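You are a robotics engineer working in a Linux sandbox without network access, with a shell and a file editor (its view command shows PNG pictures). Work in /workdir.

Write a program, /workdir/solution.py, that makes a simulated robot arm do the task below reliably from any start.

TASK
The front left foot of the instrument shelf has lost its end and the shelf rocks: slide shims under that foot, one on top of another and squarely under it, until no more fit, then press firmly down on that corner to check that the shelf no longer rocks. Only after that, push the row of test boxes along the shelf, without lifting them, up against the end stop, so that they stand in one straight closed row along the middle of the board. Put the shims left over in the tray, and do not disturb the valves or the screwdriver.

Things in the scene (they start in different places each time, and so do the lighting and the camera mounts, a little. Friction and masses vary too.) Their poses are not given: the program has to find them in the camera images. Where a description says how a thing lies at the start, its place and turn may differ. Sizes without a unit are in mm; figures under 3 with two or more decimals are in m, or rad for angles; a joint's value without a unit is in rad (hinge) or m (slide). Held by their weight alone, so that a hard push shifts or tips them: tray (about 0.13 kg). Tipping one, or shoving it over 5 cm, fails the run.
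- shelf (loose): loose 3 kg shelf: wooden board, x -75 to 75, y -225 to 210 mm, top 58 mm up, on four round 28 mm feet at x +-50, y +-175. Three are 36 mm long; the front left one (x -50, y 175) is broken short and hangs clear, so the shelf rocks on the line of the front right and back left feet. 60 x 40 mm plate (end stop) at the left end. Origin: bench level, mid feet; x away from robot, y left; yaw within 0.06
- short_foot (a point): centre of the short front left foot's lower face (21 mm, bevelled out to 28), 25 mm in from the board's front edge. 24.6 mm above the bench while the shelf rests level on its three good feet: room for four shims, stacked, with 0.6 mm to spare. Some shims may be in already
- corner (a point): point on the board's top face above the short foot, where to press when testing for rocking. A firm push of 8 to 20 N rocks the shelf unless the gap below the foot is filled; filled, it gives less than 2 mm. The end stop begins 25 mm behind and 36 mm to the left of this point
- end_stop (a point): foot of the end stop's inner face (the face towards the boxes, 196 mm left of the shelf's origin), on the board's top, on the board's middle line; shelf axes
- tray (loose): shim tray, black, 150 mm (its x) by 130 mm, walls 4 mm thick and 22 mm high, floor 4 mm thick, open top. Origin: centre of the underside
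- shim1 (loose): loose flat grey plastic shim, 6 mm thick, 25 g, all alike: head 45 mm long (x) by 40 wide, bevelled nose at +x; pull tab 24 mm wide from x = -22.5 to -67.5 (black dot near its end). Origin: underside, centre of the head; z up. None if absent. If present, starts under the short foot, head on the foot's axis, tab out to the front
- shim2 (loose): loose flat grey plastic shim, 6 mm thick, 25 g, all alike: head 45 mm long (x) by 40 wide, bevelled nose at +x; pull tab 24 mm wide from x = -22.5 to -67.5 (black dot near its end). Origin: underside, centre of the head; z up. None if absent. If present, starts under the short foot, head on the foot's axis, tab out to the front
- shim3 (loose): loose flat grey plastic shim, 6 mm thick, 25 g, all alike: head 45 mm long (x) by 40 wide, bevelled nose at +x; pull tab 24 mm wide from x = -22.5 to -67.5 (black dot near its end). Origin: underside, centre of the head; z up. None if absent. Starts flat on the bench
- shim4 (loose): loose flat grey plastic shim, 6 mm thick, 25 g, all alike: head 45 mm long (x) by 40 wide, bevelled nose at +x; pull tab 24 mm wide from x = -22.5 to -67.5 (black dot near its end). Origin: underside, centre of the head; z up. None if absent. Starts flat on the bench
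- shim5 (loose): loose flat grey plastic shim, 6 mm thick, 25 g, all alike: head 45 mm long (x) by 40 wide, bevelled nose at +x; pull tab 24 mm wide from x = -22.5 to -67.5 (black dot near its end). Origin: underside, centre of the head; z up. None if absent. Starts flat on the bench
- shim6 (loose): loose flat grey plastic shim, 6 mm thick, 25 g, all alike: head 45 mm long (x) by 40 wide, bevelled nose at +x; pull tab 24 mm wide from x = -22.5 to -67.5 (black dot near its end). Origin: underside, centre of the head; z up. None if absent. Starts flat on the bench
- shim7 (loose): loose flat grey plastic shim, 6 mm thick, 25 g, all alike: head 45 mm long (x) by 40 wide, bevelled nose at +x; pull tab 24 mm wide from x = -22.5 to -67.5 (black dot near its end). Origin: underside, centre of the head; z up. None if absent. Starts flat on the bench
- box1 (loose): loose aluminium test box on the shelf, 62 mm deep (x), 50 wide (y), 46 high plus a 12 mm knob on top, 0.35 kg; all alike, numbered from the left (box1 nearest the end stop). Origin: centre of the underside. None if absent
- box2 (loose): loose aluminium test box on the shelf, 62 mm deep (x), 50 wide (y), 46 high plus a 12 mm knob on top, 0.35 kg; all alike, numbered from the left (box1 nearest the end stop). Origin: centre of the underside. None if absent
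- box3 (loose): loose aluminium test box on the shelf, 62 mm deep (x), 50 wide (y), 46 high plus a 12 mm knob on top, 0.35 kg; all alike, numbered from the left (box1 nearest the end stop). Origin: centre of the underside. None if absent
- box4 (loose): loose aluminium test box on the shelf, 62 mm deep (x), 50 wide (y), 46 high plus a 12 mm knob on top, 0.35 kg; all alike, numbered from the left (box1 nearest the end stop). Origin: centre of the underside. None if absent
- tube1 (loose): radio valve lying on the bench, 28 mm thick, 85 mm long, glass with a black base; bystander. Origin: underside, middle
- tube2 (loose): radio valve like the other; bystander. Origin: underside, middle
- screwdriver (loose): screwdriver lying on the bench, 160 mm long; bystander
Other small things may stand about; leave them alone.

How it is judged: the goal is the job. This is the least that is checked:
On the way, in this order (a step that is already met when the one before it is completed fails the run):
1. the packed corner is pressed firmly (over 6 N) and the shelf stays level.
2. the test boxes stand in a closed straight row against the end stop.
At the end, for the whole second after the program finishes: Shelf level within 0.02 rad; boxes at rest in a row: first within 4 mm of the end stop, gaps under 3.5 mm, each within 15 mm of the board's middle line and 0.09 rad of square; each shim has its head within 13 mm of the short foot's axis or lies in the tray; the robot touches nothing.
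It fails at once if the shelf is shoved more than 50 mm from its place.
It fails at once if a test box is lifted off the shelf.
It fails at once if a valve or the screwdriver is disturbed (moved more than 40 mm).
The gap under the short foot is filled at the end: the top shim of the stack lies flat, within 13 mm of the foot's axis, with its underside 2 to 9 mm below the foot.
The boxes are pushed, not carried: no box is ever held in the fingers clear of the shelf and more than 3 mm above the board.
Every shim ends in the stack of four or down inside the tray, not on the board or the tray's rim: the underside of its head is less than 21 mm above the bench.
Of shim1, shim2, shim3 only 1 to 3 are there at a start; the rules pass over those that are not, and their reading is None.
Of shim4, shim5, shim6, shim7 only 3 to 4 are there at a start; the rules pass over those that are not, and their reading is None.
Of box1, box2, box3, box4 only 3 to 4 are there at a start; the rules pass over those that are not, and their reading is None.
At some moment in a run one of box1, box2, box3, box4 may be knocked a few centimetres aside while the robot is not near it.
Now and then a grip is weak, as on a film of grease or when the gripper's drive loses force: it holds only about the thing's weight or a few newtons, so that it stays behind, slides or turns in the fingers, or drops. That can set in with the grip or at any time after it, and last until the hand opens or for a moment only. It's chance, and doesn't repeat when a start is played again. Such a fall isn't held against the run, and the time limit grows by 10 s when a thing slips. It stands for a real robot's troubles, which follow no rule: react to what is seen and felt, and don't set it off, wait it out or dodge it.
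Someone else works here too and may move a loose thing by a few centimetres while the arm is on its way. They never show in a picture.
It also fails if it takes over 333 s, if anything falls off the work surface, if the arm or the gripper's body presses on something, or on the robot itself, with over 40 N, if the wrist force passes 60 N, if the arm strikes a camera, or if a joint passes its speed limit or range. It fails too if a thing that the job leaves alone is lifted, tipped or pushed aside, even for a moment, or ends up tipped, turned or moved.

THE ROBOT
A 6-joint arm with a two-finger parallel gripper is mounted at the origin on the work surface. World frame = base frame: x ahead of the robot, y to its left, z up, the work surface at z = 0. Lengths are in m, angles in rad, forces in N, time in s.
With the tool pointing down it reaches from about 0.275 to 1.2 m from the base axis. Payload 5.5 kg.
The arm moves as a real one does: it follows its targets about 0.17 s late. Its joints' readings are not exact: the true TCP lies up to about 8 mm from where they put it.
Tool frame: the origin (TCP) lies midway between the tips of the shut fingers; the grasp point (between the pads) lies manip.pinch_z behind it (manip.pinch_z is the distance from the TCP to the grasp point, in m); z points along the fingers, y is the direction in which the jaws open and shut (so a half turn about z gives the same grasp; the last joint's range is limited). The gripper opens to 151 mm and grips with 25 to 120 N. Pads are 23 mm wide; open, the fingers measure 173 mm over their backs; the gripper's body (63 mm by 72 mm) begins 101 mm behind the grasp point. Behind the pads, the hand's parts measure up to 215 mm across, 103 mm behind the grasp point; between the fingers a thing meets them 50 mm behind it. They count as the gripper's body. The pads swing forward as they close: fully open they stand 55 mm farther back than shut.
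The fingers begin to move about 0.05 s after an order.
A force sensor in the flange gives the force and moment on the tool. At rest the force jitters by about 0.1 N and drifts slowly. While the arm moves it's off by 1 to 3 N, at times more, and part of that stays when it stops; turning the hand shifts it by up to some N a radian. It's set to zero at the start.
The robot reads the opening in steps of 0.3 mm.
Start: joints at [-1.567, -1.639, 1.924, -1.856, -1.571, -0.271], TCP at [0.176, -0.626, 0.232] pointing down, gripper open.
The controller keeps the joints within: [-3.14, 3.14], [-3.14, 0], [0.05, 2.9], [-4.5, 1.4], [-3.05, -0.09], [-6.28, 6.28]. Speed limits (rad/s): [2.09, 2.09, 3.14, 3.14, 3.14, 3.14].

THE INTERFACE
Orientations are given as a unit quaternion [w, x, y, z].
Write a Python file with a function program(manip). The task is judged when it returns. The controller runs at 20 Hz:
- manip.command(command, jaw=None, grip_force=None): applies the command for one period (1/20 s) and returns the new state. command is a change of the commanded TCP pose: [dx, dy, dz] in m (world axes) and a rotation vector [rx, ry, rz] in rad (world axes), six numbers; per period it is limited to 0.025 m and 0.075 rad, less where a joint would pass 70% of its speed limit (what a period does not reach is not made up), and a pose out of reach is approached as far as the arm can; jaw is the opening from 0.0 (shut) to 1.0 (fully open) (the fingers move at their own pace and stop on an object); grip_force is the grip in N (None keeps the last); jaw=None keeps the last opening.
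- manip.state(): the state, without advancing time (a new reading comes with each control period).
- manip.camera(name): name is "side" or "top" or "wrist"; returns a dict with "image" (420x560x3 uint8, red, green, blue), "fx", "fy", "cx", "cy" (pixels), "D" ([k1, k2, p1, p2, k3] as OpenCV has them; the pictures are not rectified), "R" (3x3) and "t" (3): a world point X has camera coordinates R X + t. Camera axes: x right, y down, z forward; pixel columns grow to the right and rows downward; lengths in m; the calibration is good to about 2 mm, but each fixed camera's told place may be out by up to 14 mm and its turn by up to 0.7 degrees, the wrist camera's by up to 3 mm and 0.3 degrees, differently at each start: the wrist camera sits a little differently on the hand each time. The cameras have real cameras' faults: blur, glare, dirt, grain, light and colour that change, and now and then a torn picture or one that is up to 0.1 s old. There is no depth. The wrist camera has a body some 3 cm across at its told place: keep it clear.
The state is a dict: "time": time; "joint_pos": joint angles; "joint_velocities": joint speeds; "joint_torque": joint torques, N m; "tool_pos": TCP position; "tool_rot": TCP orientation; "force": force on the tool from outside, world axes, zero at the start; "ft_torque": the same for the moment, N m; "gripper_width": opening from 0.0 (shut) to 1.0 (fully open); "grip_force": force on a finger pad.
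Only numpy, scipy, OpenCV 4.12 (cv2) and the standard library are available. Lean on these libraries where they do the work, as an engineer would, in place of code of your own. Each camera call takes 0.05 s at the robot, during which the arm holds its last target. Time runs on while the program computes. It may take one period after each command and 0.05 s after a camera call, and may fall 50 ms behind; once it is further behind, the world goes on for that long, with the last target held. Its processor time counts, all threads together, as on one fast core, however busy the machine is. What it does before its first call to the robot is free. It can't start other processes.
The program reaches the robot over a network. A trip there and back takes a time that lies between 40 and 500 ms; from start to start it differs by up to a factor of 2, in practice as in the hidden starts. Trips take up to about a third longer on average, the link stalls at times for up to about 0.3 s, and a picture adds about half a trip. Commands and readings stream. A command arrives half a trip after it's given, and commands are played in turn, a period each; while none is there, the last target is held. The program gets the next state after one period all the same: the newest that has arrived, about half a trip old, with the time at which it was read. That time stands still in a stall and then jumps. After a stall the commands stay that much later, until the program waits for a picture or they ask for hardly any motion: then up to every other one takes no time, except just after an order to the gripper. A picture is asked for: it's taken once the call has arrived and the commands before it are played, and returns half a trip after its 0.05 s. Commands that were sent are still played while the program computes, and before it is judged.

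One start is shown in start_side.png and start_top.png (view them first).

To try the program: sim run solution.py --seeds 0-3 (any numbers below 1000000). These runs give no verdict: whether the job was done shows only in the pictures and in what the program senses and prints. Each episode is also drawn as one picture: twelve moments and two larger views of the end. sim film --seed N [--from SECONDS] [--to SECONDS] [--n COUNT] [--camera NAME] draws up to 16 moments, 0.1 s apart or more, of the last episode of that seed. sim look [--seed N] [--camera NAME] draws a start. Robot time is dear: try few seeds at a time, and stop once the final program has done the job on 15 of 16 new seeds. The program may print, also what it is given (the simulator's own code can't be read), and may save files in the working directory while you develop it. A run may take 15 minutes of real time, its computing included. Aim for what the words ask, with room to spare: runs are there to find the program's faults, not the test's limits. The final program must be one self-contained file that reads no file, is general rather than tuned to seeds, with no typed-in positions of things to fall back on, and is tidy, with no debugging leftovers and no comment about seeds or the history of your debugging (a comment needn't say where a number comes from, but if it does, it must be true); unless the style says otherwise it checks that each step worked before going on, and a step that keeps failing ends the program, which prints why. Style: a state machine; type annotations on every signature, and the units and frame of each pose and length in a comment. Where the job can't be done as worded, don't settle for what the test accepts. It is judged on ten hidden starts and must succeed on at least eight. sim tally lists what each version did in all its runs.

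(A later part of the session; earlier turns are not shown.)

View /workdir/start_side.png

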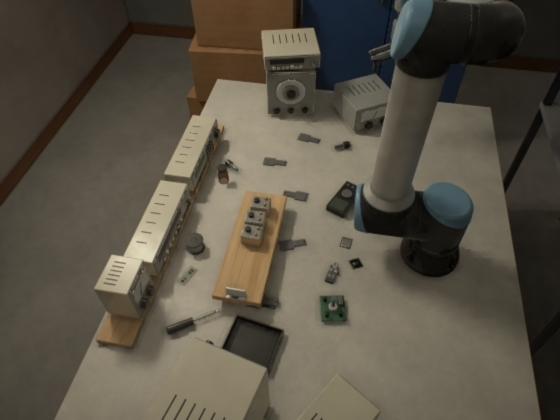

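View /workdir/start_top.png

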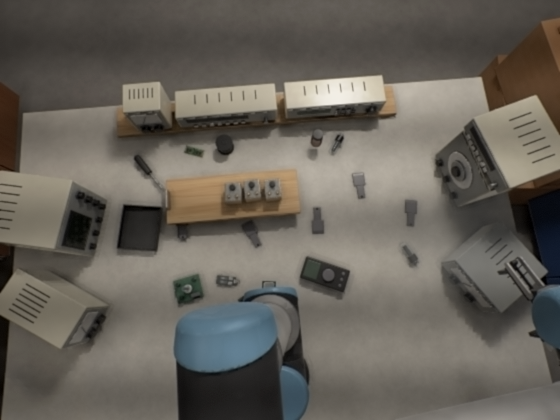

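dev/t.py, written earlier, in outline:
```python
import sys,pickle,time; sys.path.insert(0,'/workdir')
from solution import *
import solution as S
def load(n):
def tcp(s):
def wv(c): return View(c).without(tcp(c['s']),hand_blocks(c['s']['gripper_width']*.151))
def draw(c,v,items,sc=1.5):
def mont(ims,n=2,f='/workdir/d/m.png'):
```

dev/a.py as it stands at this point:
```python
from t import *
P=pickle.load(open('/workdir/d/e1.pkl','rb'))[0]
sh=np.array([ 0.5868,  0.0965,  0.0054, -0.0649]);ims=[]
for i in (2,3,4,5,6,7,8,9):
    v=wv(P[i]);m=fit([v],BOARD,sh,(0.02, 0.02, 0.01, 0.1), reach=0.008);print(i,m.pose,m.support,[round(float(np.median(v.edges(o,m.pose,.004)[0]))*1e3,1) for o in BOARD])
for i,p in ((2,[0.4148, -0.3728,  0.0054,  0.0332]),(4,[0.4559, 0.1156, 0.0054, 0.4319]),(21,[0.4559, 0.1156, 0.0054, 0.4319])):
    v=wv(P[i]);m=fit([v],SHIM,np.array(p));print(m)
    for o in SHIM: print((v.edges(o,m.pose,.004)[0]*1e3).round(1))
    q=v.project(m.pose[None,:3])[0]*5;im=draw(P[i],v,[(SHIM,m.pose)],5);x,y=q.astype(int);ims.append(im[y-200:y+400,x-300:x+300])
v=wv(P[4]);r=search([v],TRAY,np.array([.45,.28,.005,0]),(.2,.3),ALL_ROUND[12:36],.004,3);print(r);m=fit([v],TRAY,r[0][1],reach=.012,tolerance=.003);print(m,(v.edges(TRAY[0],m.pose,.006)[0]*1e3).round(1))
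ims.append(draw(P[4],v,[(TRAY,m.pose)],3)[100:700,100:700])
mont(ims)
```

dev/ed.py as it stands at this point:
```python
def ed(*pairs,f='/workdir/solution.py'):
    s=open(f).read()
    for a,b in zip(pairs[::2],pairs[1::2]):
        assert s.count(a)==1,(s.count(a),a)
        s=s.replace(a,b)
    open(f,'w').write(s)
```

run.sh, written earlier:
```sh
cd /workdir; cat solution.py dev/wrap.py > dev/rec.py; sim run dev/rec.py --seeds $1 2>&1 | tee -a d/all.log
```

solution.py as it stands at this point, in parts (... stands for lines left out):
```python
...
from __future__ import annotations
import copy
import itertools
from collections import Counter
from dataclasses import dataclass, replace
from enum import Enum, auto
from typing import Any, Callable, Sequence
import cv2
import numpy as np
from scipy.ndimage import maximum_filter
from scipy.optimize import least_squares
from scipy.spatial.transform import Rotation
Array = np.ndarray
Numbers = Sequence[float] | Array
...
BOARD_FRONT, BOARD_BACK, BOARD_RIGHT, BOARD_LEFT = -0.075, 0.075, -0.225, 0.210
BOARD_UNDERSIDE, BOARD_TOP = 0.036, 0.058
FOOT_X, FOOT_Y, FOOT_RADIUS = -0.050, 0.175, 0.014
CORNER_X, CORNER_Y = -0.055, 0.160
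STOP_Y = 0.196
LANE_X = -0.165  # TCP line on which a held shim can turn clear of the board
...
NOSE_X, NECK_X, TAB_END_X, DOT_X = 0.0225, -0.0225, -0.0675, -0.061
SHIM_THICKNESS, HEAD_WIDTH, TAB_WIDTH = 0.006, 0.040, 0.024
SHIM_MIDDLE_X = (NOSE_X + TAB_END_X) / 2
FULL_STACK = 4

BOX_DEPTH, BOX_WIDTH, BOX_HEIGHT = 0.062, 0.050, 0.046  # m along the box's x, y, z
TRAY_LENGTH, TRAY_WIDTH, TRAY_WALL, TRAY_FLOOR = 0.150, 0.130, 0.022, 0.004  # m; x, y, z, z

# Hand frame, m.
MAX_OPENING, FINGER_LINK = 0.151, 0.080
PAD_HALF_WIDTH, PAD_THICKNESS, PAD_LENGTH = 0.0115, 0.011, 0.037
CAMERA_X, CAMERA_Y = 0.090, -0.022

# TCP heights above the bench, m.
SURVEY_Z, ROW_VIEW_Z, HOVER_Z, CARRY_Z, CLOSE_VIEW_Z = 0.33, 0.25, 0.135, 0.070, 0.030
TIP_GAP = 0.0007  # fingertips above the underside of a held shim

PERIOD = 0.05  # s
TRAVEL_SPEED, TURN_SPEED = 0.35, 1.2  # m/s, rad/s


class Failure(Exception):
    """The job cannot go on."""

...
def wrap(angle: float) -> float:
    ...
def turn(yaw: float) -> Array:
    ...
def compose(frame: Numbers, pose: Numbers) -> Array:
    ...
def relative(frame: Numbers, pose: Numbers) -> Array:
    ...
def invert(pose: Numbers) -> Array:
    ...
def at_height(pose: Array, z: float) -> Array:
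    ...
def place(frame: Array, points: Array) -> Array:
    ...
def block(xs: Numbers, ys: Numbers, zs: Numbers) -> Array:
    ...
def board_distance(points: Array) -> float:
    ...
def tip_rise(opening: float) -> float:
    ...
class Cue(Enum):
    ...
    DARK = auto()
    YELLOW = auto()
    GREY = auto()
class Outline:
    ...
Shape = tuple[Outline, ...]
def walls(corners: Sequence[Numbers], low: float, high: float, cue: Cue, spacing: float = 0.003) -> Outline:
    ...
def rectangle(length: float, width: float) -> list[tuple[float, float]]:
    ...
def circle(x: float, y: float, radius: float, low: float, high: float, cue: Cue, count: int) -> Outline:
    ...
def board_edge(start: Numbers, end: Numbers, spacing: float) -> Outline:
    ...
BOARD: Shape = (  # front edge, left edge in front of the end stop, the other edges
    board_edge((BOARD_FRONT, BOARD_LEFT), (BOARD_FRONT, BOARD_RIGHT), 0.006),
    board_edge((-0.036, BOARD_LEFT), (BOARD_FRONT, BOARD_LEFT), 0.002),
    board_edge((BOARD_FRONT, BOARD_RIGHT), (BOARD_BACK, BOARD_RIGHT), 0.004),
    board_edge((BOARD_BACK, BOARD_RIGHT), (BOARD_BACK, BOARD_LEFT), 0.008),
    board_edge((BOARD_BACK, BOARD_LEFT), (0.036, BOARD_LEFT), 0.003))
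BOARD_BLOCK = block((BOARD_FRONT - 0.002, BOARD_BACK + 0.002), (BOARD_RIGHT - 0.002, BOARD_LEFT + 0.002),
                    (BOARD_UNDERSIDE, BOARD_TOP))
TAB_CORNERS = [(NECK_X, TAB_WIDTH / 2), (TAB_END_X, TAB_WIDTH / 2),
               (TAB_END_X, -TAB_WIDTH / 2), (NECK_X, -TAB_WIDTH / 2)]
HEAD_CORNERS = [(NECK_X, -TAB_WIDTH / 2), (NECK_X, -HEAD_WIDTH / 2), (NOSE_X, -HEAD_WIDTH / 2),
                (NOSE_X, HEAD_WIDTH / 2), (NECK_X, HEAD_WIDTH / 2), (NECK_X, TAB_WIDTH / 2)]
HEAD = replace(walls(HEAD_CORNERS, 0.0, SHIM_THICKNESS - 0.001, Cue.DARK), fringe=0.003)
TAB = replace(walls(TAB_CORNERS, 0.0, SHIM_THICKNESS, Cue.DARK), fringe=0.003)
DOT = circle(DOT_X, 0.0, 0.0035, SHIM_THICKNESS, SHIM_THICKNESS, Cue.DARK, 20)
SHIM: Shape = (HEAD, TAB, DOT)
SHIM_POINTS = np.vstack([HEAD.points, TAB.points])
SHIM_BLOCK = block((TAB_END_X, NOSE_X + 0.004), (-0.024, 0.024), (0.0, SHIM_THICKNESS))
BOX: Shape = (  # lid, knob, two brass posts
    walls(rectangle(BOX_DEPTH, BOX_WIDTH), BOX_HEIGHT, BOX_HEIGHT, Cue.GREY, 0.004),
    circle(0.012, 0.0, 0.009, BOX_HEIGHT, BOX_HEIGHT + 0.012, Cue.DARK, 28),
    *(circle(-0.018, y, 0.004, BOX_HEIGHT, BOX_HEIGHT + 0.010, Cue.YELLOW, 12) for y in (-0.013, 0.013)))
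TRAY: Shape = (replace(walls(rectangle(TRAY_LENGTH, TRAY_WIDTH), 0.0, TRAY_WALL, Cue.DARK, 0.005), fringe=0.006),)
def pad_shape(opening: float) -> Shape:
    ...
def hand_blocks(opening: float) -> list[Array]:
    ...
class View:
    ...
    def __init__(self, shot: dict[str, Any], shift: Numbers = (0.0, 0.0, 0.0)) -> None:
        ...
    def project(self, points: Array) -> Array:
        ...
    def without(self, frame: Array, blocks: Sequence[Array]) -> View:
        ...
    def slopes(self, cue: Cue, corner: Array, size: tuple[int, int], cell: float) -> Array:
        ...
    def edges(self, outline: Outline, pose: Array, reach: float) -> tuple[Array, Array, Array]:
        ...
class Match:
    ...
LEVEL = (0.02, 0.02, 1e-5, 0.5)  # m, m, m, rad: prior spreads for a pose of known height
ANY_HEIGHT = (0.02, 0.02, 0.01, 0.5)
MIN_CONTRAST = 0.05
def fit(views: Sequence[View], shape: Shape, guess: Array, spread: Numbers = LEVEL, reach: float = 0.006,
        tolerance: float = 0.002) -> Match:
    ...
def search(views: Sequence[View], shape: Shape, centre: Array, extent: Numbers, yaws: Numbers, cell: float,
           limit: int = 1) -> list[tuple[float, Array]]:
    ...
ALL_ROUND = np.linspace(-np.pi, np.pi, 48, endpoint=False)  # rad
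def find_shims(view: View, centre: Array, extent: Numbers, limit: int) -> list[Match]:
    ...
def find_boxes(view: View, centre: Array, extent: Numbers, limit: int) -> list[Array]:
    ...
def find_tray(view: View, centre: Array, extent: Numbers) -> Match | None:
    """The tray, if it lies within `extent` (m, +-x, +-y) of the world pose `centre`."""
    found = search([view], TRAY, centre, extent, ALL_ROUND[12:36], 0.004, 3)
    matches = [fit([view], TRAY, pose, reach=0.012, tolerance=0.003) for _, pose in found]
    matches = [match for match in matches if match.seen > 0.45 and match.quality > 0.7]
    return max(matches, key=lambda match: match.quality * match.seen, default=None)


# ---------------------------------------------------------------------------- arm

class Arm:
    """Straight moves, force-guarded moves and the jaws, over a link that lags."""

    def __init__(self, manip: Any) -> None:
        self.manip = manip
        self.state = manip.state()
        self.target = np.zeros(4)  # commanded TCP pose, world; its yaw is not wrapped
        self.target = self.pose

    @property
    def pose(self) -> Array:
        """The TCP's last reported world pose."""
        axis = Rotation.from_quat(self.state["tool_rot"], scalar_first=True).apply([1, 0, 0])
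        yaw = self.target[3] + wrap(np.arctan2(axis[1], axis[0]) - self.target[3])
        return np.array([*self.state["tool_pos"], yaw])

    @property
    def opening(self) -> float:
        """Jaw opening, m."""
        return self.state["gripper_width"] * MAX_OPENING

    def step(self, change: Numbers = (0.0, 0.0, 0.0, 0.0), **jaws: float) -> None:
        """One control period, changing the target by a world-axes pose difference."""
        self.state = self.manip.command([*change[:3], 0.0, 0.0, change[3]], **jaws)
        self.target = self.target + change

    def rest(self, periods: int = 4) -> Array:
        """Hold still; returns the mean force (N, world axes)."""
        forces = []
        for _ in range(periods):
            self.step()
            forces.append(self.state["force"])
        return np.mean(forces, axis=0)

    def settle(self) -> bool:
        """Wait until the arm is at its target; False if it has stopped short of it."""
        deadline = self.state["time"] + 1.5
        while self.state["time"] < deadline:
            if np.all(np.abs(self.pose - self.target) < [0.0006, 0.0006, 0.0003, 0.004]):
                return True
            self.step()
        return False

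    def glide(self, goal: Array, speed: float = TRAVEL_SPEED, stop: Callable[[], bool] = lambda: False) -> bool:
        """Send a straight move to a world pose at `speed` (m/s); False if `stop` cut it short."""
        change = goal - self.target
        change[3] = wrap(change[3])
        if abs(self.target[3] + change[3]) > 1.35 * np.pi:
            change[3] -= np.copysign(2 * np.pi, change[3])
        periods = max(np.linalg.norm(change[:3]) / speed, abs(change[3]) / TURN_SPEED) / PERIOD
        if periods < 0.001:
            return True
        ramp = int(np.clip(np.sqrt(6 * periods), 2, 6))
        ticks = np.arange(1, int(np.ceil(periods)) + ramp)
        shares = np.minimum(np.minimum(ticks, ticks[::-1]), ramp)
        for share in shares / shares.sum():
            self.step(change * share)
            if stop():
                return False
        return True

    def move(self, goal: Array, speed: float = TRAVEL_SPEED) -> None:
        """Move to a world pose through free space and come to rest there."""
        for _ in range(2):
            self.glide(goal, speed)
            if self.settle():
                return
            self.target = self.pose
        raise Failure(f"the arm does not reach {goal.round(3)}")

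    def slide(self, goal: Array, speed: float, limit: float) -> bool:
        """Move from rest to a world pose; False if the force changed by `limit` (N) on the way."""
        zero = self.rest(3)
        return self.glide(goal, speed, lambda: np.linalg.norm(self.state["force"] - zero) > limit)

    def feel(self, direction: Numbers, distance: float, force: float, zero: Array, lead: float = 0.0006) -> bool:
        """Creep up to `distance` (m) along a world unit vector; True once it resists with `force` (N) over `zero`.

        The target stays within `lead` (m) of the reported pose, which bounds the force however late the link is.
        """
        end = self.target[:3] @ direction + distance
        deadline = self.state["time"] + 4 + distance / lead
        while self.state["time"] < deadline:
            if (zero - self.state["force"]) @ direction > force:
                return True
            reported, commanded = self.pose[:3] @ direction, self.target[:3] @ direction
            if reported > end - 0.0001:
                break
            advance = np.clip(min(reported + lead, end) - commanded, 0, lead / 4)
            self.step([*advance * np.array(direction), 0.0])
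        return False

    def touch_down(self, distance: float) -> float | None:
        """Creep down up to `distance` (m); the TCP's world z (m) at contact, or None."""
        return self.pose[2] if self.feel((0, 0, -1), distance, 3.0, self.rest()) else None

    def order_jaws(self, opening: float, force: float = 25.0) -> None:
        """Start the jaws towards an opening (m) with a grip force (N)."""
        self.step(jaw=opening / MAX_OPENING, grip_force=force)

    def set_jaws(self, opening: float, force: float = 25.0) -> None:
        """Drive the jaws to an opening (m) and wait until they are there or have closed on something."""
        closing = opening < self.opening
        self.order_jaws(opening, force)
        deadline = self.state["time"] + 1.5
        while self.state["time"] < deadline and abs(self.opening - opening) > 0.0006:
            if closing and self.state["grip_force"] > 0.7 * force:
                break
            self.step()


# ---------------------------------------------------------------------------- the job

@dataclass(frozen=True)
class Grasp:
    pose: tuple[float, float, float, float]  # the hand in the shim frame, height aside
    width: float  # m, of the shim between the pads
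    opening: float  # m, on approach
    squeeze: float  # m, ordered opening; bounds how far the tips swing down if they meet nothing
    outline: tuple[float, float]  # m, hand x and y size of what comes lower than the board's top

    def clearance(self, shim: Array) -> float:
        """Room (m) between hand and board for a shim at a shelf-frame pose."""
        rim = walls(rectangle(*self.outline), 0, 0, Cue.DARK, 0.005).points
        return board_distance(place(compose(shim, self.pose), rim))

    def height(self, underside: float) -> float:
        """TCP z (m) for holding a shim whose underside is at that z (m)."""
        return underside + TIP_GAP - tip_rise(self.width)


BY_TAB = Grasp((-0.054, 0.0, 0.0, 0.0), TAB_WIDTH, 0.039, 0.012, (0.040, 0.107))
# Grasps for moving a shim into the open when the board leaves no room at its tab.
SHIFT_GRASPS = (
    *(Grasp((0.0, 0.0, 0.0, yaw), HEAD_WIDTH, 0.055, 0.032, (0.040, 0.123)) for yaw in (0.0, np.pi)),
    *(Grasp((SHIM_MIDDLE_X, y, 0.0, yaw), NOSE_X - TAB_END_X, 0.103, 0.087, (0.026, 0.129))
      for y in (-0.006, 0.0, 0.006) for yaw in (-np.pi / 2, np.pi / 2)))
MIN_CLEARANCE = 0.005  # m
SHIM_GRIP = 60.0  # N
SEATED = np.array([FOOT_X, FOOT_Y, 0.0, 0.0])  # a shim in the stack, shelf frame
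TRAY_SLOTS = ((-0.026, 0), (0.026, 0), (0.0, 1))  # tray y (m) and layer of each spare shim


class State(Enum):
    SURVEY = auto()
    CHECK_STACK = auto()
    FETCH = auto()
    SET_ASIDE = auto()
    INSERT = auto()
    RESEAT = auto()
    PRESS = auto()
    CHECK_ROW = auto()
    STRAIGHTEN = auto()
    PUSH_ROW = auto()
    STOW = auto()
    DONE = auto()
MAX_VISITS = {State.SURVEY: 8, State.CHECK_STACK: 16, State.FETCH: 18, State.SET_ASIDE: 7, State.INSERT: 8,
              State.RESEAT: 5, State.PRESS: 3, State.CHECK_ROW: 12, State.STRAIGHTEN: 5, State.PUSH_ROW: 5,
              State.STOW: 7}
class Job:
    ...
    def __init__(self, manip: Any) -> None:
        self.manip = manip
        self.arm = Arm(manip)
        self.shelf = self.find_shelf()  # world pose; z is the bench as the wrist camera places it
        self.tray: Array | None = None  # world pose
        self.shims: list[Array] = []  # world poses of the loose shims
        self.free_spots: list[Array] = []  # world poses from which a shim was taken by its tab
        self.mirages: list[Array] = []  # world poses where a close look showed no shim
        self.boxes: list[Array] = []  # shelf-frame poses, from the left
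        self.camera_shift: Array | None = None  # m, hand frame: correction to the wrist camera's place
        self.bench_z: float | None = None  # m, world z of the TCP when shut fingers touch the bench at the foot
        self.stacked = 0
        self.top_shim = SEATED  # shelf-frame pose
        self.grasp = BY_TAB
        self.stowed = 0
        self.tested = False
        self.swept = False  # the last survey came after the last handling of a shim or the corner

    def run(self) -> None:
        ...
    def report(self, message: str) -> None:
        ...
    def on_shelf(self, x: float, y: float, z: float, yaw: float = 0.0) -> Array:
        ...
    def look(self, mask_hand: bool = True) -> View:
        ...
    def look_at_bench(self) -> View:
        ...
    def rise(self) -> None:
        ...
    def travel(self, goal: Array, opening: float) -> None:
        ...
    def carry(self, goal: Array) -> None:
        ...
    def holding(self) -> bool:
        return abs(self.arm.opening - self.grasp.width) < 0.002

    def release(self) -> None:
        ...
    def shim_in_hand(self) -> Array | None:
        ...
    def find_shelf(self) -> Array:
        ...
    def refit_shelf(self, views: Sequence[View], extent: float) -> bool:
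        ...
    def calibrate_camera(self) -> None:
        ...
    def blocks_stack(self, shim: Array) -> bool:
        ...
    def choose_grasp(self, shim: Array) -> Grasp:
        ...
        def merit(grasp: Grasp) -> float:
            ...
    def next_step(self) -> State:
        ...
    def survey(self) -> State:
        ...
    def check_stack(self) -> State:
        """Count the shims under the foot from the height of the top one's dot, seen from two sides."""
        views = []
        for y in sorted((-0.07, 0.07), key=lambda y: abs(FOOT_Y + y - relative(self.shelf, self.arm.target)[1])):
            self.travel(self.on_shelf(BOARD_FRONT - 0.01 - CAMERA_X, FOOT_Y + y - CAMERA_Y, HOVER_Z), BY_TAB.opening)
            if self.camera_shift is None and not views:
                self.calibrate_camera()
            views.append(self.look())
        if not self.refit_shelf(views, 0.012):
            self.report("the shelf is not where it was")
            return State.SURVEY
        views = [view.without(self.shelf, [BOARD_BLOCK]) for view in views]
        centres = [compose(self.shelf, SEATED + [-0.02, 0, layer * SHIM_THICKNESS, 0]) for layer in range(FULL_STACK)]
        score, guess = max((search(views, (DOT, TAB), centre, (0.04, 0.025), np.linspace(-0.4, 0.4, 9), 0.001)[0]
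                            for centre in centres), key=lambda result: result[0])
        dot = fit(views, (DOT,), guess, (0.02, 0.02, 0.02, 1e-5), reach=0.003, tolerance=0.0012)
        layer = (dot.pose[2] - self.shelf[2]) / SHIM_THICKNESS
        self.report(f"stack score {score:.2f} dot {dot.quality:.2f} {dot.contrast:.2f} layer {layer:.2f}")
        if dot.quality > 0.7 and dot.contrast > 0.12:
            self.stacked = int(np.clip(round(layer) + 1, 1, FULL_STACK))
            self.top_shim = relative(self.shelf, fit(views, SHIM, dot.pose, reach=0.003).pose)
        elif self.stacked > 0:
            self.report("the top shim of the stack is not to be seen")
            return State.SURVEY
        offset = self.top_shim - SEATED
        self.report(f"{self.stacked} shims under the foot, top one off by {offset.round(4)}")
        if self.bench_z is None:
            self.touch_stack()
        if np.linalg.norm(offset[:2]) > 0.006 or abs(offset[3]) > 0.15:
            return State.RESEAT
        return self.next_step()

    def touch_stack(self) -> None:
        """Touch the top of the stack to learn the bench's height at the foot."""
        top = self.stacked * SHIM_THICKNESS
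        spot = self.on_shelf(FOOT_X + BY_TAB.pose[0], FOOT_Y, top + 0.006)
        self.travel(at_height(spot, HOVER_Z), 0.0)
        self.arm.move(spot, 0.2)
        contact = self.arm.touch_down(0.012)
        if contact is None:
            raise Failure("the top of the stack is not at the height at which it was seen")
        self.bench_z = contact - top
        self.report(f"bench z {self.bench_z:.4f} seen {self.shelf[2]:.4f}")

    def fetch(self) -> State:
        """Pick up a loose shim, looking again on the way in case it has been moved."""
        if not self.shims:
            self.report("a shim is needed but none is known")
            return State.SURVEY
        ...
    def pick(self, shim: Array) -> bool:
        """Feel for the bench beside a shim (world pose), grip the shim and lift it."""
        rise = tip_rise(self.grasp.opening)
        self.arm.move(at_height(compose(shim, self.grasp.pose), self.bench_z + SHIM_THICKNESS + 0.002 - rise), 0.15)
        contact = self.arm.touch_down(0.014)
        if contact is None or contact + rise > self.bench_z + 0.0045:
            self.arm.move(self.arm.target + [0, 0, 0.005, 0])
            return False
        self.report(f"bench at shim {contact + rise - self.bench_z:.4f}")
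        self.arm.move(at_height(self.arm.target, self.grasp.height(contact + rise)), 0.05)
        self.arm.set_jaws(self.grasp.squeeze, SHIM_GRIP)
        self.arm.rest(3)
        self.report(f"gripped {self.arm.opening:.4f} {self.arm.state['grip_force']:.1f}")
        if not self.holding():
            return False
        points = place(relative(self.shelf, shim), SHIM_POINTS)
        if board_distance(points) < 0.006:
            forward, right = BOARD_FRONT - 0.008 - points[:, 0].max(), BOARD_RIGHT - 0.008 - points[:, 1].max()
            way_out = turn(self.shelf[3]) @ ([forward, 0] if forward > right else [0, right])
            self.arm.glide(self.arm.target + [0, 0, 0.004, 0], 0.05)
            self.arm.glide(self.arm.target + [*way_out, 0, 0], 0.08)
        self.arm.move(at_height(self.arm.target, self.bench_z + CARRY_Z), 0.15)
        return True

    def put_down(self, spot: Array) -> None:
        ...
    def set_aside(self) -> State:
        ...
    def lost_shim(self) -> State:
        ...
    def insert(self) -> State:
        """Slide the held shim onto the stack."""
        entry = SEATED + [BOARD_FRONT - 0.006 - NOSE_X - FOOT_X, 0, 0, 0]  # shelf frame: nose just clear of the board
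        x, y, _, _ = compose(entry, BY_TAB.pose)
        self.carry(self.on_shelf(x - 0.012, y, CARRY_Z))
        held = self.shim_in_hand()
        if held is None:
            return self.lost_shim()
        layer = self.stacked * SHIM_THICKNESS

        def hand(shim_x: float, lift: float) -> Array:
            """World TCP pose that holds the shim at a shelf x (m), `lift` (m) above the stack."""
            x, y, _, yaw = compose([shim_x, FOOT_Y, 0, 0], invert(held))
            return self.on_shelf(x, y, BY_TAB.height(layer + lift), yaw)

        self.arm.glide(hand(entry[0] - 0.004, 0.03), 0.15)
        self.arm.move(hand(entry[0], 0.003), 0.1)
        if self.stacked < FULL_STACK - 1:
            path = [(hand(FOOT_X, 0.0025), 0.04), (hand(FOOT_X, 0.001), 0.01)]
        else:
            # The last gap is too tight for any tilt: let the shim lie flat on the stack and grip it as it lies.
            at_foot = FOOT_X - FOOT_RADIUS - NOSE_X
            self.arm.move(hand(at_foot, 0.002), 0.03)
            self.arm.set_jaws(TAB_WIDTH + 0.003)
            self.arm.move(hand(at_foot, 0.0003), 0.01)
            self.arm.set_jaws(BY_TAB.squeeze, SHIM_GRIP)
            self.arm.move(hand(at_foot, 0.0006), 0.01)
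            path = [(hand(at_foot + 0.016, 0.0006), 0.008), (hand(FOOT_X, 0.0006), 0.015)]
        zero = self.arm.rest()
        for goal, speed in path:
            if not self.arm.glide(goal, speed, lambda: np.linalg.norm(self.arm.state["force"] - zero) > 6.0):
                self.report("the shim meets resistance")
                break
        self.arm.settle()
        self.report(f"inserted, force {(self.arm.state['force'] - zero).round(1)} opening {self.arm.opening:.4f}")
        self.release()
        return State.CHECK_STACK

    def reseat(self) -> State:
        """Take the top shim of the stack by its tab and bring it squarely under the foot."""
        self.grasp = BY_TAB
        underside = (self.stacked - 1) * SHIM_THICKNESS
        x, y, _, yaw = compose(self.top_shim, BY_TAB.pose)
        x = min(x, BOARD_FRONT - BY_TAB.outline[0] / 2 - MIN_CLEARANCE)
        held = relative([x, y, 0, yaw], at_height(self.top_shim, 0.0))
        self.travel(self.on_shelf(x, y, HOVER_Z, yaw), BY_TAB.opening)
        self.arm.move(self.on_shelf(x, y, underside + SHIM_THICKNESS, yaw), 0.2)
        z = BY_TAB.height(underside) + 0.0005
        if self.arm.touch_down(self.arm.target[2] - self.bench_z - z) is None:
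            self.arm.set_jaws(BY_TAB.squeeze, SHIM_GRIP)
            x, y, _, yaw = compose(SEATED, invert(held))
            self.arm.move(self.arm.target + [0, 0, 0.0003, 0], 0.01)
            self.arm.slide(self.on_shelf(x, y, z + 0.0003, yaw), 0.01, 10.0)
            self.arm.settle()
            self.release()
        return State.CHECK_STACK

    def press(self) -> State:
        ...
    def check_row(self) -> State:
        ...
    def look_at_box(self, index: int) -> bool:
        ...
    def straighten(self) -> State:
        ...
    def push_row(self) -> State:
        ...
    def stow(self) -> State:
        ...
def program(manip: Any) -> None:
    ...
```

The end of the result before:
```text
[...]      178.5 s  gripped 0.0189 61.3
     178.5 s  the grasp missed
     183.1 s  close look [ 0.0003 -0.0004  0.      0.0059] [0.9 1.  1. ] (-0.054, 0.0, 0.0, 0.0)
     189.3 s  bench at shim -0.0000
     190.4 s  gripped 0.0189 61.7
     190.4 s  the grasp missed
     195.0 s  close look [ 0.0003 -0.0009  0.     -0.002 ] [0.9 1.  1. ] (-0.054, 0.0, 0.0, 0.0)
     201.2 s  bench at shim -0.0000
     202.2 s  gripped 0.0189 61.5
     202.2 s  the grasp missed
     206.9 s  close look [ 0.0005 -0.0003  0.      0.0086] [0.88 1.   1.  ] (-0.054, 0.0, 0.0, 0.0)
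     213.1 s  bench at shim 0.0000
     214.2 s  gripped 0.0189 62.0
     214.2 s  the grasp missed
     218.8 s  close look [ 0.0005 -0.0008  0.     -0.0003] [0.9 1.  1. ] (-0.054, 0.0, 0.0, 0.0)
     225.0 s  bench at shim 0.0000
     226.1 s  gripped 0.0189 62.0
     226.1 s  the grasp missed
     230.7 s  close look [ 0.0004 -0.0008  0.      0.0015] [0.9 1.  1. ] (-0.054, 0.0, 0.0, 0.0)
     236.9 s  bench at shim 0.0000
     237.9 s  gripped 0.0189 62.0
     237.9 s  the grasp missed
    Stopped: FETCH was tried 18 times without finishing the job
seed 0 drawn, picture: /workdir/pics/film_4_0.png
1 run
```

```bash
cd /workdir/dev; cat > a.py <<'E'
from t import *
P,L=load('r_647dc')
for c,k,s in L:
    if 32.3<s['time']<34.5: print('%.2f'%s['time'],k,'%.1f %.1f'%(s['gripper_width']*151,s['grip_force']),s['force'].round(1),'%.2f'%(s['tool_pos'][2]*1e3))
sh=np.array([ 0.5871,  0.0996,  0.0054, -0.0551]);ims=[]
for i in (5,6):
    v=View(P[i],[.0012,-.0002,0]);ims.append(draw(P[i],v,[(BOARD,sh),(SHIM,compose(sh,SEATED))],3)[:600,400:1300])
for i in (7,8):
    ims.append(draw(P[i],wv(P[i]),[],900/560)[:600])
mont(ims)
E
python3 a.py
```

View /workdir/d/m.png

```text
32.34 {} 39.1 0.0 [-13.  -10.5   0.3] 1.64
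32.39 {} 39.1 0.0 [-13.  -10.3   0.6] 1.59
32.44 {} 39.1 0.0 [-13.1 -10.5   0.5] 1.50
32.49 {} 39.1 1.4 [-14.2 -10.2   3.1] 1.44
32.54 {} 39.1 3.2 [-16.3 -10.1   6.9] 1.41
32.59 {} 39.1 5.1 [-18.3 -10.4  10.6] 1.37
32.64 {} 39.1 6.9 [-20.2 -10.2  14.5] 1.35
32.69 {} 39.1 8.6 [-22.4 -10.   17.7] 1.34
32.74 {} 39.1 10.4 [-23.9  -9.5  21.2] 1.31
32.79 {} 39.1 9.9 [-23.9  -9.9  20.4] 1.35
32.84 {} 39.1 1.7 [-15.4 -10.2   3.5] 1.46
32.89 {} 39.1 0.0 [-13.2 -10.7   0.3] 1.83
32.94 {} 39.1 0.0 [-13.4 -10.5   0.2] 2.41
32.99 {} 39.1 0.0 [-13.2 -10.7   0.3] 2.93
33.04 {} 39.1 0.0 [-13.1 -10.5   0.2] 3.25
33.09 {} 39.1 0.0 [-13.  -10.3   0.3] 3.42
33.14 {'jaw': 0.07947019867549669, 'grip_force': 60.0} 39.1 0.0 [-13.  -10.3   0.1] 3.53
33.19 {} 39.1 0.0 [-12.9 -10.4   0.4] 3.58
33.24 {} 39.1 0.0 [-12.9 -10.3   0.2] 3.60
33.29 {} 39.1 0.0 [-13.2 -10.4   0.3] 3.62
33.34 {} 36.3 0.0 [-13.  -10.4   0.2] 3.63
33.39 {} 28.7 0.0 [-13.1 -10.1   0.2] 3.63
33.44 {} 21.4 35.1 [-17.8 -10.5  28.3] 3.78
33.49 {} 18.9 61.8 [-13.8 -10.4   9.7] 4.41
33.54 {} 18.9 62.0 [-13.8 -10.4  11.1] 4.38
33.59 {} 18.9 62.0 [-13.5 -10.2  11.4] 4.40
33.64 {} 18.9 62.0 [-13.5 -10.4  11.1] 4.36
33.69 {'jaw': 0.2582781456953642, 'grip_force': 25.0} 18.9 62.0 [-13.9 -10.2  10.9] 4.39
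33.74 {} 18.9 62.0 [-13.8 -10.7  10.8] 4.37
33.79 {} 18.9 62.0 [-13.8 -10.5  11.3] 4.39
33.84 {} 18.9 62.0 [-13.5 -10.6  11. ] 4.38
33.89 {} 21.7 31.2 [-13.3 -10.8  -0.1] 4.24
33.94 {} 29.3 0.0 [-13.5 -10.4  -0.2] 3.83
33.99 {} 37.3 0.0 [-13.1 -10.7  -0.1] 3.68
34.04 {} 39.1 0.0 [-13.  -10.6  -0. ] 3.65
34.09 {} 39.1 0.0 [-13.1 -10.5  -0.1] 3.65
34.14 {} 39.1 0.0 [-13.2 -10.8  -0.1] 3.65
34.19 {} 39.1 0.0 [-13.2 -10.5   0. ] 3.62
34.24 {} 39.1 0.0 [-13.  -10.5   0. ] 3.66
34.29 {} 39.1 0.0 [-13.2 -10.5  -0.5] 3.73
34.34 {} 39.1 0.0 [-12.7 -10.5  -1. ] 4.36
34.39 {} 39.1 0.0 [-13.6 -10.8  -1.4] 6.16
34.44 {} 39.1 0.0 [-13.5 -10.7  -1.6] 9.40
34.49 {} 39.1 0.0 [-12.9 -10.3  -1.4] 14.39
```

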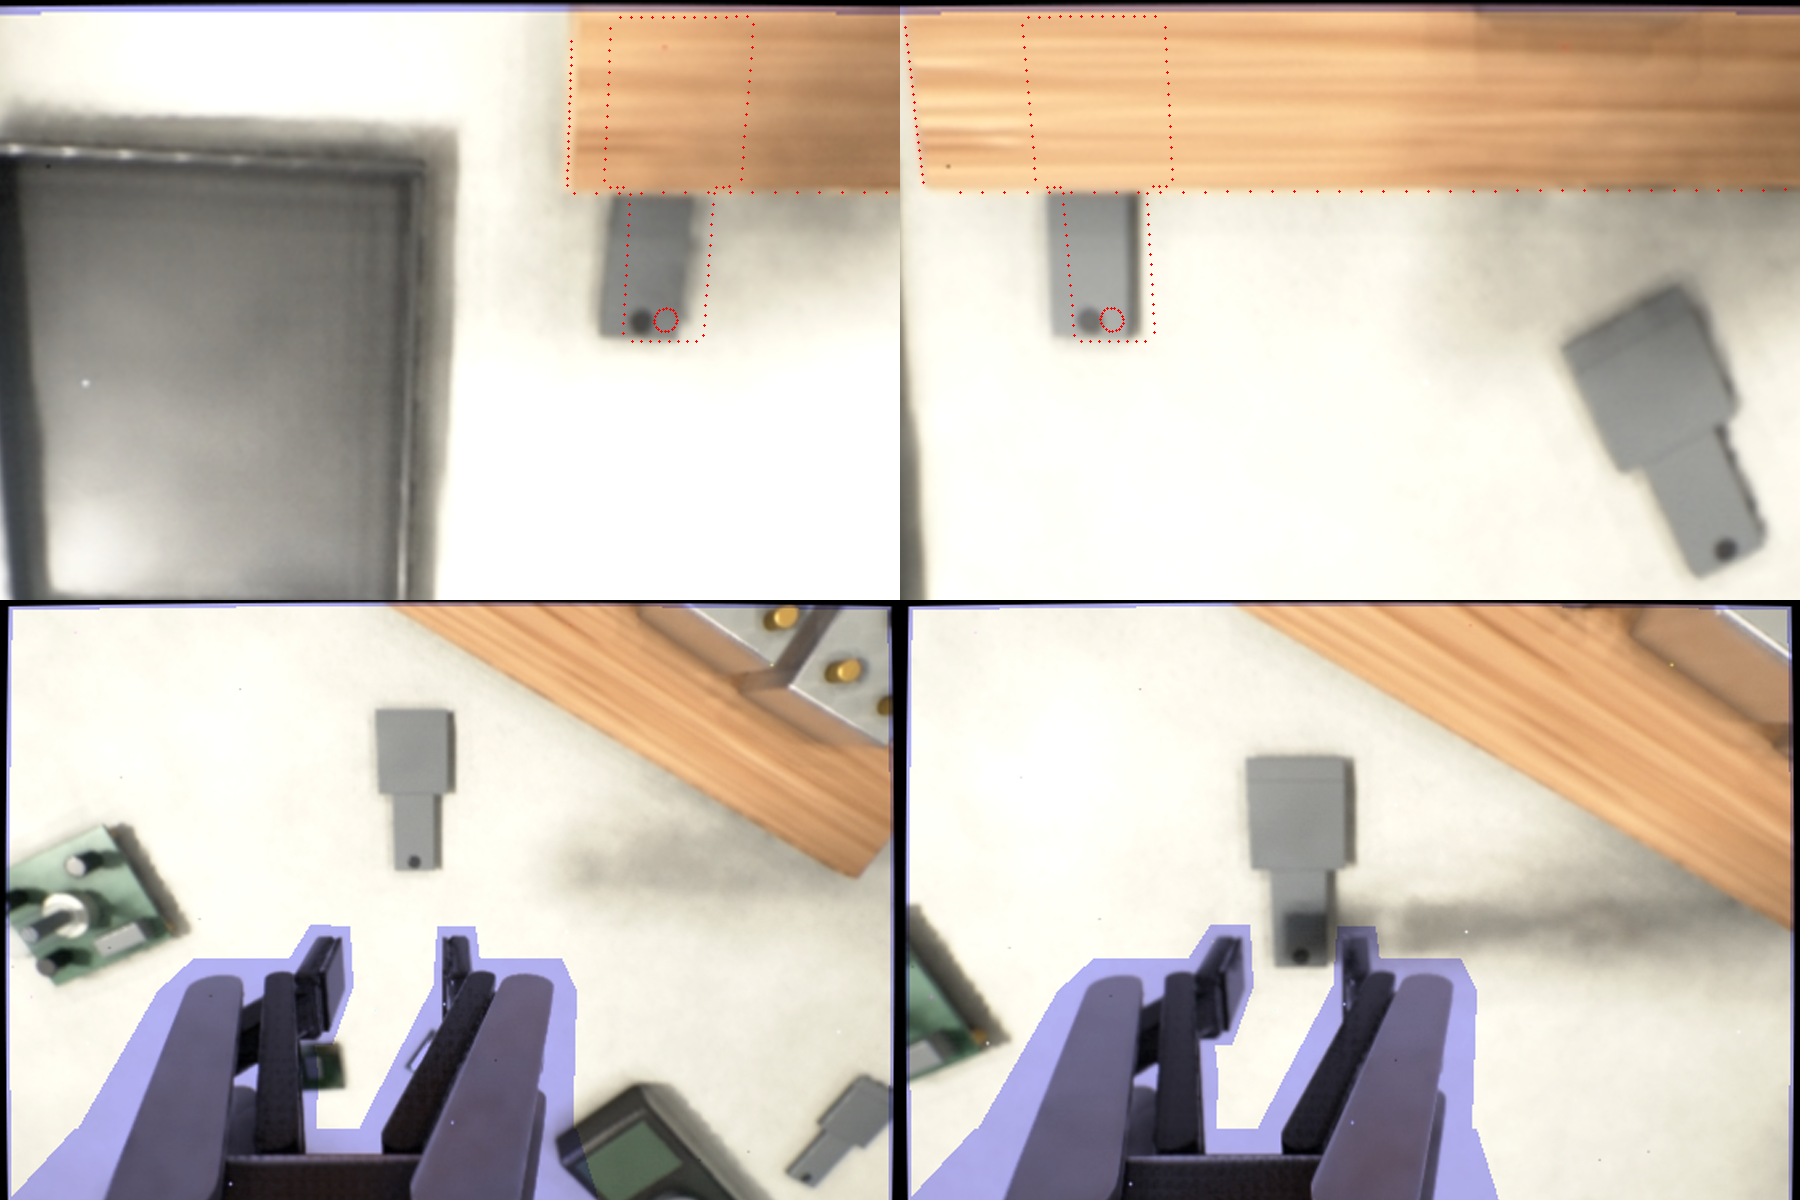

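```bash
cd /workdir/dev; python3 - <<'E'
from ed import ed
ed('''CAMERA_X, CAMERA_Y =''','''FINGER_FLEX = 0.000083  # m/N by which the opening reads short under load
GRIP_FORCE, SQUEEZE = 35.0, 0.004  # N; m that the jaws are ordered beyond a thing's width
CAMERA_X, CAMERA_Y =''',
'''    def order_jaws(self, opening: float, force: float = 25.0) -> None:
        """Start the jaws towards an opening (m) with a grip force (N)."""
        self.step(jaw=opening / MAX_OPENING, grip_force=force)

    def set_jaws(self, opening: float, force: float = 25.0) -> None:
        """Drive the jaws to an opening (m) and wait until they are there or have closed on something."""
        closing = opening < self.opening
        self.order_jaws(opening, force)
        deadline = self.state["time"] + 1.5
        while self.state["time"] < deadline and abs(self.opening - opening) > 0.0006:
            if closing and self.state["grip_force"] > 0.7 * force:
                break
            self.step()
''','''    def order_jaws(self, opening: float, lift: float = 0.0) -> None:
        """Start the jaws towards an opening (m), raising the target by `lift` (m)."""
        self.step((0.0, 0.0, lift, 0.0), jaw=opening / MAX_OPENING, grip_force=GRIP_FORCE)

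    def set_jaws(self, opening: float) -> None:
        """Drive the jaws to an opening (m) and wait until they are there or have stalled."""
        self.order_jaws(opening)
        deadline = self.state["time"] + 1.5
        while self.state["time"] < deadline and abs(self.opening - opening) > 0.0006:
            self.step()

    def grip(self, width: float) -> None:
        """Close gently on a thing of that width (m), rising as far as the flexing fingers swing down."""
        self.order_jaws(min(self.opening, width + 0.005))
        self.rest(2)
        openings = np.linspace(width + 0.002, width - SQUEEZE, 7)
        for opening in openings:
            self.order_jaws(opening, (tip_rise(width) - tip_rise(width - SQUEEZE) + 0.0001) / len(openings))
        self.rest(9)
''',
'''    squeeze: float  # m, ordered opening; bounds how far the tips swing down if they meet nothing
''','',
'''        """TCP z (m) for holding a shim whose underside is at that z (m)."""''','''        """TCP z (m) for closing on a shim whose underside is at that z (m)."""''',
'0.039, 0.012, (0.040','0.039, (0.040','0.055, 0.032,','0.055,','0.103, 0.087,','0.103,',
'SHIM_GRIP = 60.0  # N\n','',
'''        return abs(self.arm.opening - self.grasp.width) < 0.002''','''        return abs(self.arm.opening + FINGER_FLEX * self.arm.state["grip_force"] - self.grasp.width) < 0.0025''',
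'''        self.arm.set_jaws(self.grasp.squeeze, SHIM_GRIP)
        self.arm.rest(3)
        self.report(f"gripped {self.arm.opening:.4f} {self.arm.state['grip_force']:.1f}")''','''        self.arm.grip(self.grasp.width)
        self.report(f"gripped {self.arm.opening:.4f} {self.arm.state['grip_force']:.1f} {self.arm.pose[2]-self.arm.target[2]:.5f}")''',
'''            self.arm.set_jaws(BY_TAB.squeeze, SHIM_GRIP)
            self.arm.move(hand(at_foot, 0.0006), 0.01)
            path = [(hand(at_foot + 0.016, 0.0006), 0.008), (hand(FOOT_X, 0.0006), 0.015)]''','''            self.arm.grip(TAB_WIDTH)
            lift = self.arm.pose[2] + SLIDE_GAP - hand(at_foot, 0.0)[2]
            self.arm.move(hand(at_foot, lift), 0.01)
            path = [(hand(at_foot + 0.016, lift), 0.008), (hand(FOOT_X, lift), 0.015)]''',
'''(hand(FOOT_X, 0.0025), 0.04), (hand(FOOT_X, 0.001), 0.01)''','''(hand(FOOT_X, 0.003), 0.04), (hand(FOOT_X, 0.0013), 0.01)''',
'''hand(entry[0], 0.003), 0.1)''','''hand(entry[0], 0.0035), 0.1)''',
'''hand(at_foot, 0.002), 0.03)''','''hand(at_foot, 0.0022), 0.03)''',
'''            self.arm.set_jaws(BY_TAB.squeeze, SHIM_GRIP)
            x, y, _, yaw = compose(SEATED, invert(held))
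            self.arm.move(self.arm.target + [0, 0, 0.0003, 0], 0.01)
            self.arm.slide(self.on_shelf(x, y, z + 0.0003, yaw), 0.01, 10.0)''','''            self.arm.grip(TAB_WIDTH)
            x, y, _, yaw = compose(SEATED, invert(held))
            self.arm.move(at_height(self.arm.target, self.arm.pose[2] + SLIDE_GAP), 0.01)
            self.arm.slide(at_height(self.on_shelf(x, y, 0.0, yaw), self.arm.target[2]), 0.01, 10.0)''',
'''underside of a held shim
''','''underside of a held shim
SLIDE_GAP = 0.0003  # between the last shim and the one that it slides over
''',
'''        layer = (dot.pose[2] - self.shelf[2]) / SHIM_THICKNESS
        self.report(f"stack score {score:.2f} dot {dot.quality:.2f} {dot.contrast:.2f} layer {layer:.2f}")
        if dot.quality > 0.7 and dot.contrast > 0.12:
            self.stacked = int(np.clip(round(layer) + 1, 1, FULL_STACK))
            self.top_shim = relative(self.shelf, fit(views, SHIM, dot.pose, reach=0.003).pose)
        elif self.stacked > 0:
            self.report("the top shim of the stack is not to be seen")
            return State.SURVEY
        offset = self.top_shim - SEATED
        self.report(f"{self.stacked} shims under the foot, top one off by {offset.round(4)}")
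        if self.bench_z is None:
            self.touch_stack()
''','''        self.report(f"stack score {score:.2f} dot {dot.quality:.2f} {dot.contrast:.2f} z {dot.pose[2]:.4f}")
        if self.bench_z is None:
            self.bench_z = self.touch(LANE_X, FOOT_Y, self.shelf[2])
            self.report(f"bench z {self.bench_z:.4f} seen {self.shelf[2]:.4f}")
        if dot.quality > 0.7 and dot.contrast > 0.12:
            self.top_shim = relative(self.shelf, fit(views, SHIM, dot.pose, reach=0.003).pose)
            top = dot.pose[2] + SHIM_THICKNESS
            if self.dot_error is None:
                x, y, _, _ = compose(self.top_shim, BY_TAB.pose)
                self.dot_error = top - self.touch(min(x, BOARD_FRONT - 0.026), y, top)
            self.report(f"layers {(top - self.dot_error - self.bench_z) / SHIM_THICKNESS:.2f} {self.dot_error:.4f}")
            self.stacked = round((top - self.dot_error - self.bench_z) / SHIM_THICKNESS)
        elif self.stacked > 0 or score > 0.55:
            self.report("the top shim of the stack is not clear to see")
            return State.SURVEY
        offset = self.top_shim - SEATED
        self.report(f"{self.stacked} shims under the foot, top one off by {offset.round(4)}")
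''',
'''    def touch_stack(self) -> None:
        """Touch the top of the stack to learn the bench's height at the foot."""
        top = self.stacked * SHIM_THICKNESS
        spot = self.on_shelf(FOOT_X + BY_TAB.pose[0], FOOT_Y, top + 0.006)
        self.travel(at_height(spot, HOVER_Z), 0.0)
        self.arm.move(spot, 0.2)
        contact = self.arm.touch_down(0.012)
        if contact is None:
            raise Failure("the top of the stack is not at the height at which it was seen")
        self.bench_z = contact - top
        self.report(f"bench z {self.bench_z:.4f} seen {self.shelf[2]:.4f}")
''','''    def touch(self, x: float, y: float, seen_z: float) -> float:
        """World z (m) at which shut fingers meet a surface seen at a shelf-frame x, y and a world z (m)."""
        spot = at_height(self.on_shelf(x, y, 0.0), seen_z + 0.0055)
        self.arm.glide(at_height(self.arm.target, max(self.arm.target[2], CLOSE_VIEW_Z)))
        self.arm.order_jaws(0.0)
        self.arm.glide(at_height(spot, self.arm.target[2]))
        self.arm.move(spot, 0.2)
        contact = self.arm.touch_down(0.013)
        if contact is None:
            raise Failure("a surface is not at the height at which it was seen")
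        return contact
''',
'''        self.stacked = 0
''','''        self.dot_error: float | None = None  # m, the stack's height as seen less as touched
        self.stacked = 0
''')
E
bash run.sh 0
```

```text
seed 0: ran (163.39 s, 6.52 s of it while the program computed)
  peaks (forces smoothed over 0.04 s; joint_speed as a share of its limit): {'wrist_N': 21.38, 'joint_speed': 0.51}; upsets: ['box1 knocked at 46.9 s']
  printed:
    REC r_647dc
       7.6 s  shelf [ 0.5868  0.0995  0.0055 -0.059 ] [1.   0.75 1.   1.   1.  ]
       7.6 s  5 loose shims [[0.516, -0.222, 0.005, 2.935], [0.369, -0.27, 0.005, -0.064], [0.571, -0.409, 0.005, 0.319], [0.456, 0.117, 0.005, 0.427], [0.414, -0.372, 0.005, 0.035]] tray [ 0.47022008  0.42113601  0.00547698 -0.09359392]
      11.2 s  camera [ 0.0012 -0.0001] [0.  1.  0.9 1. ]
      13.1 s  shelf [ 0.5871  0.0997  0.0054 -0.0553] [1. 1. 0. 0. 0.]
      13.1 s  stack score 0.77 dot 1.00 0.38 z 0.0033
      19.9 s  bench z 0.0038 seen 0.0054
      24.8 s  layers 1.01 -0.0005
      24.8 s  1 shims under the foot, top one off by [-0.0004  0.0039 -0.0021 -0.0525]
      29.9 s  close look [ 0.0005 -0.0009  0.      0.0012] [0.96 1.   1.  ] (-0.054, 0.0, 0.0, 0.0)
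      36.7 s  bench at shim 0.0001
      38.2 s  gripped 0.0211 35.0 0.00018
      39.8 s  in hand [ 0.0001 -0.0002  0.0028  0.0014] [1.   0.93 1.  ]
      41.5 s  in hand [-0.     -0.0002  0.0016  0.    ] [0.88 1.   0.8 ]
      45.3 s  inserted, force [-0.2 -0.3 -0.5] opening 0.0211
      49.5 s  shelf [ 0.587   0.0996  0.0055 -0.0559] [1. 1. 0. 0. 0.]
      49.5 s  stack score 0.61 dot 1.00 0.30 z 0.0096
      49.5 s  layers 2.06 -0.0005
      49.5 s  2 shims under the foot, top one off by [-0.0037 -0.0102  0.0042 -0.1993]
      62.4 s  shelf [ 0.5872  0.0995  0.0058 -0.055 ] [1. 1. 0. 0. 0.]
      62.4 s  stack score 0.59 dot 1.00 0.29 z 0.0098
      62.4 s  layers 2.10 -0.0005
      62.4 s  2 shims under the foot, top one off by [ 0.0007 -0.0021  0.004  -0.0417]
      68.0 s  close look [ 0.0002 -0.001   0.     -0.0037] [0.94 0.97 1.  ] (-0.054, 0.0, 0.0, 0.0)
      74.2 s  bench at shim 0.0001
      75.8 s  gripped 0.0211 35.0 0.00017
      77.3 s  in hand [-0.0003 -0.0002  0.0026  0.0018] [1.   0.71 1.  ]
      80.3 s  in hand [-0.0005 -0.0002  0.0017  0.0025] [0.82 1.   0.9 ]
      84.0 s  inserted, force [-0.1  0.  -0.5] opening 0.0211
      88.2 s  shelf [ 0.587   0.0995  0.0056 -0.0556] [1. 1. 0. 0. 0.]
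      88.2 s  stack score 0.60 dot 1.00 0.31 z 0.0153
      88.2 s  layers 3.02 -0.0005
      88.2 s  3 shims under the foot, top one off by [-0.005  -0.0162  0.0097 -0.3029]
     101.2 s  shelf [ 0.5872  0.1008  0.0021 -0.0554] [1. 1. 0. 0. 0.]
     101.2 s  stack score 0.60 dot 1.00 0.30 z 0.0155
     101.2 s  layers 3.05 -0.0005
     101.2 s  3 shims under the foot, top one off by [ 0.0008 -0.0091  0.0135 -0.1183]
     114.0 s  shelf [ 0.587   0.0995  0.0056 -0.0552] [1. 1. 0. 0. 0.]
     114.0 s  stack score 0.63 dot 0.90 0.22 z 0.0062
     114.0 s  layers 1.49 -0.0005
     114.0 s  1 shims under the foot, top one off by [-0.0023 -0.0096  0.0006 -0.1477]
     127.6 s  shelf [ 0.5872  0.1008  0.0021 -0.056 ] [1. 1. 0. 0. 0.]
     127.6 s  stack score 0.66 dot 0.62 0.17 z 0.0071
     127.6 s  the top shim of the stack is not clear to see
     134.0 s  shelf [ 0.5876  0.0992  0.0058 -0.0579] [1.   0.75 1.   1.   1.  ]
     134.0 s  3 loose shims [[0.572, -0.409, 0.006, 0.327], [0.518, -0.222, 0.006, 2.933], [0.416, -0.372, 0.006, 0.038]] tray [ 0.47135673  0.42090147  0.00584259 -0.09909901]
     140.3 s  shelf [ 0.5872  0.1008  0.0022 -0.0556] [1. 1. 0. 0. 0.]
     140.3 s  stack score 0.66 dot 0.70 0.15 z 0.0075
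     140.3 s  the top shim of the stack is not clear to see
     146.6 s  shelf [ 0.5877  0.0993  0.006  -0.0585] [1.   0.78 1.   1.   1.  ]
     146.6 s  3 loose shims [[0.518, -0.222, 0.006, 2.93], [0.573, -0.41, 0.006, 0.311], [0.416, -0.372, 0.006, 0.038]] tray [ 0.4715635   0.4207875   0.00604728 -0.0970445 ]
     153.0 s  shelf [ 0.5872  0.1008  0.0022 -0.0557] [1. 1. 0. 0. 0.]
     153.0 s  stack score 0.66 dot 0.72 0.18 z 0.0069
     153.0 s  layers 1.61 -0.0005
     153.0 s  2 shims under the foot, top one off by [-0.0007 -0.0118  0.0047 -0.1487]
     161.9 s  shelf [ 0.5871  0.1006  0.0024 -0.0553] [1. 1. 0. 0. 0.]
     161.9 s  stack score 0.66 dot 0.72 0.18 z 0.0068
     161.9 s  layers 1.60 -0.0005
     161.9 s  2 shims under the foot, top one off by [-0.0008 -0.0136  0.0044 -0.1737]
    Stopped: RESEAT was tried 5 times without finishing the job
seed 0 drawn, picture: /workdir/pics/film_5_0.png
1 run
```

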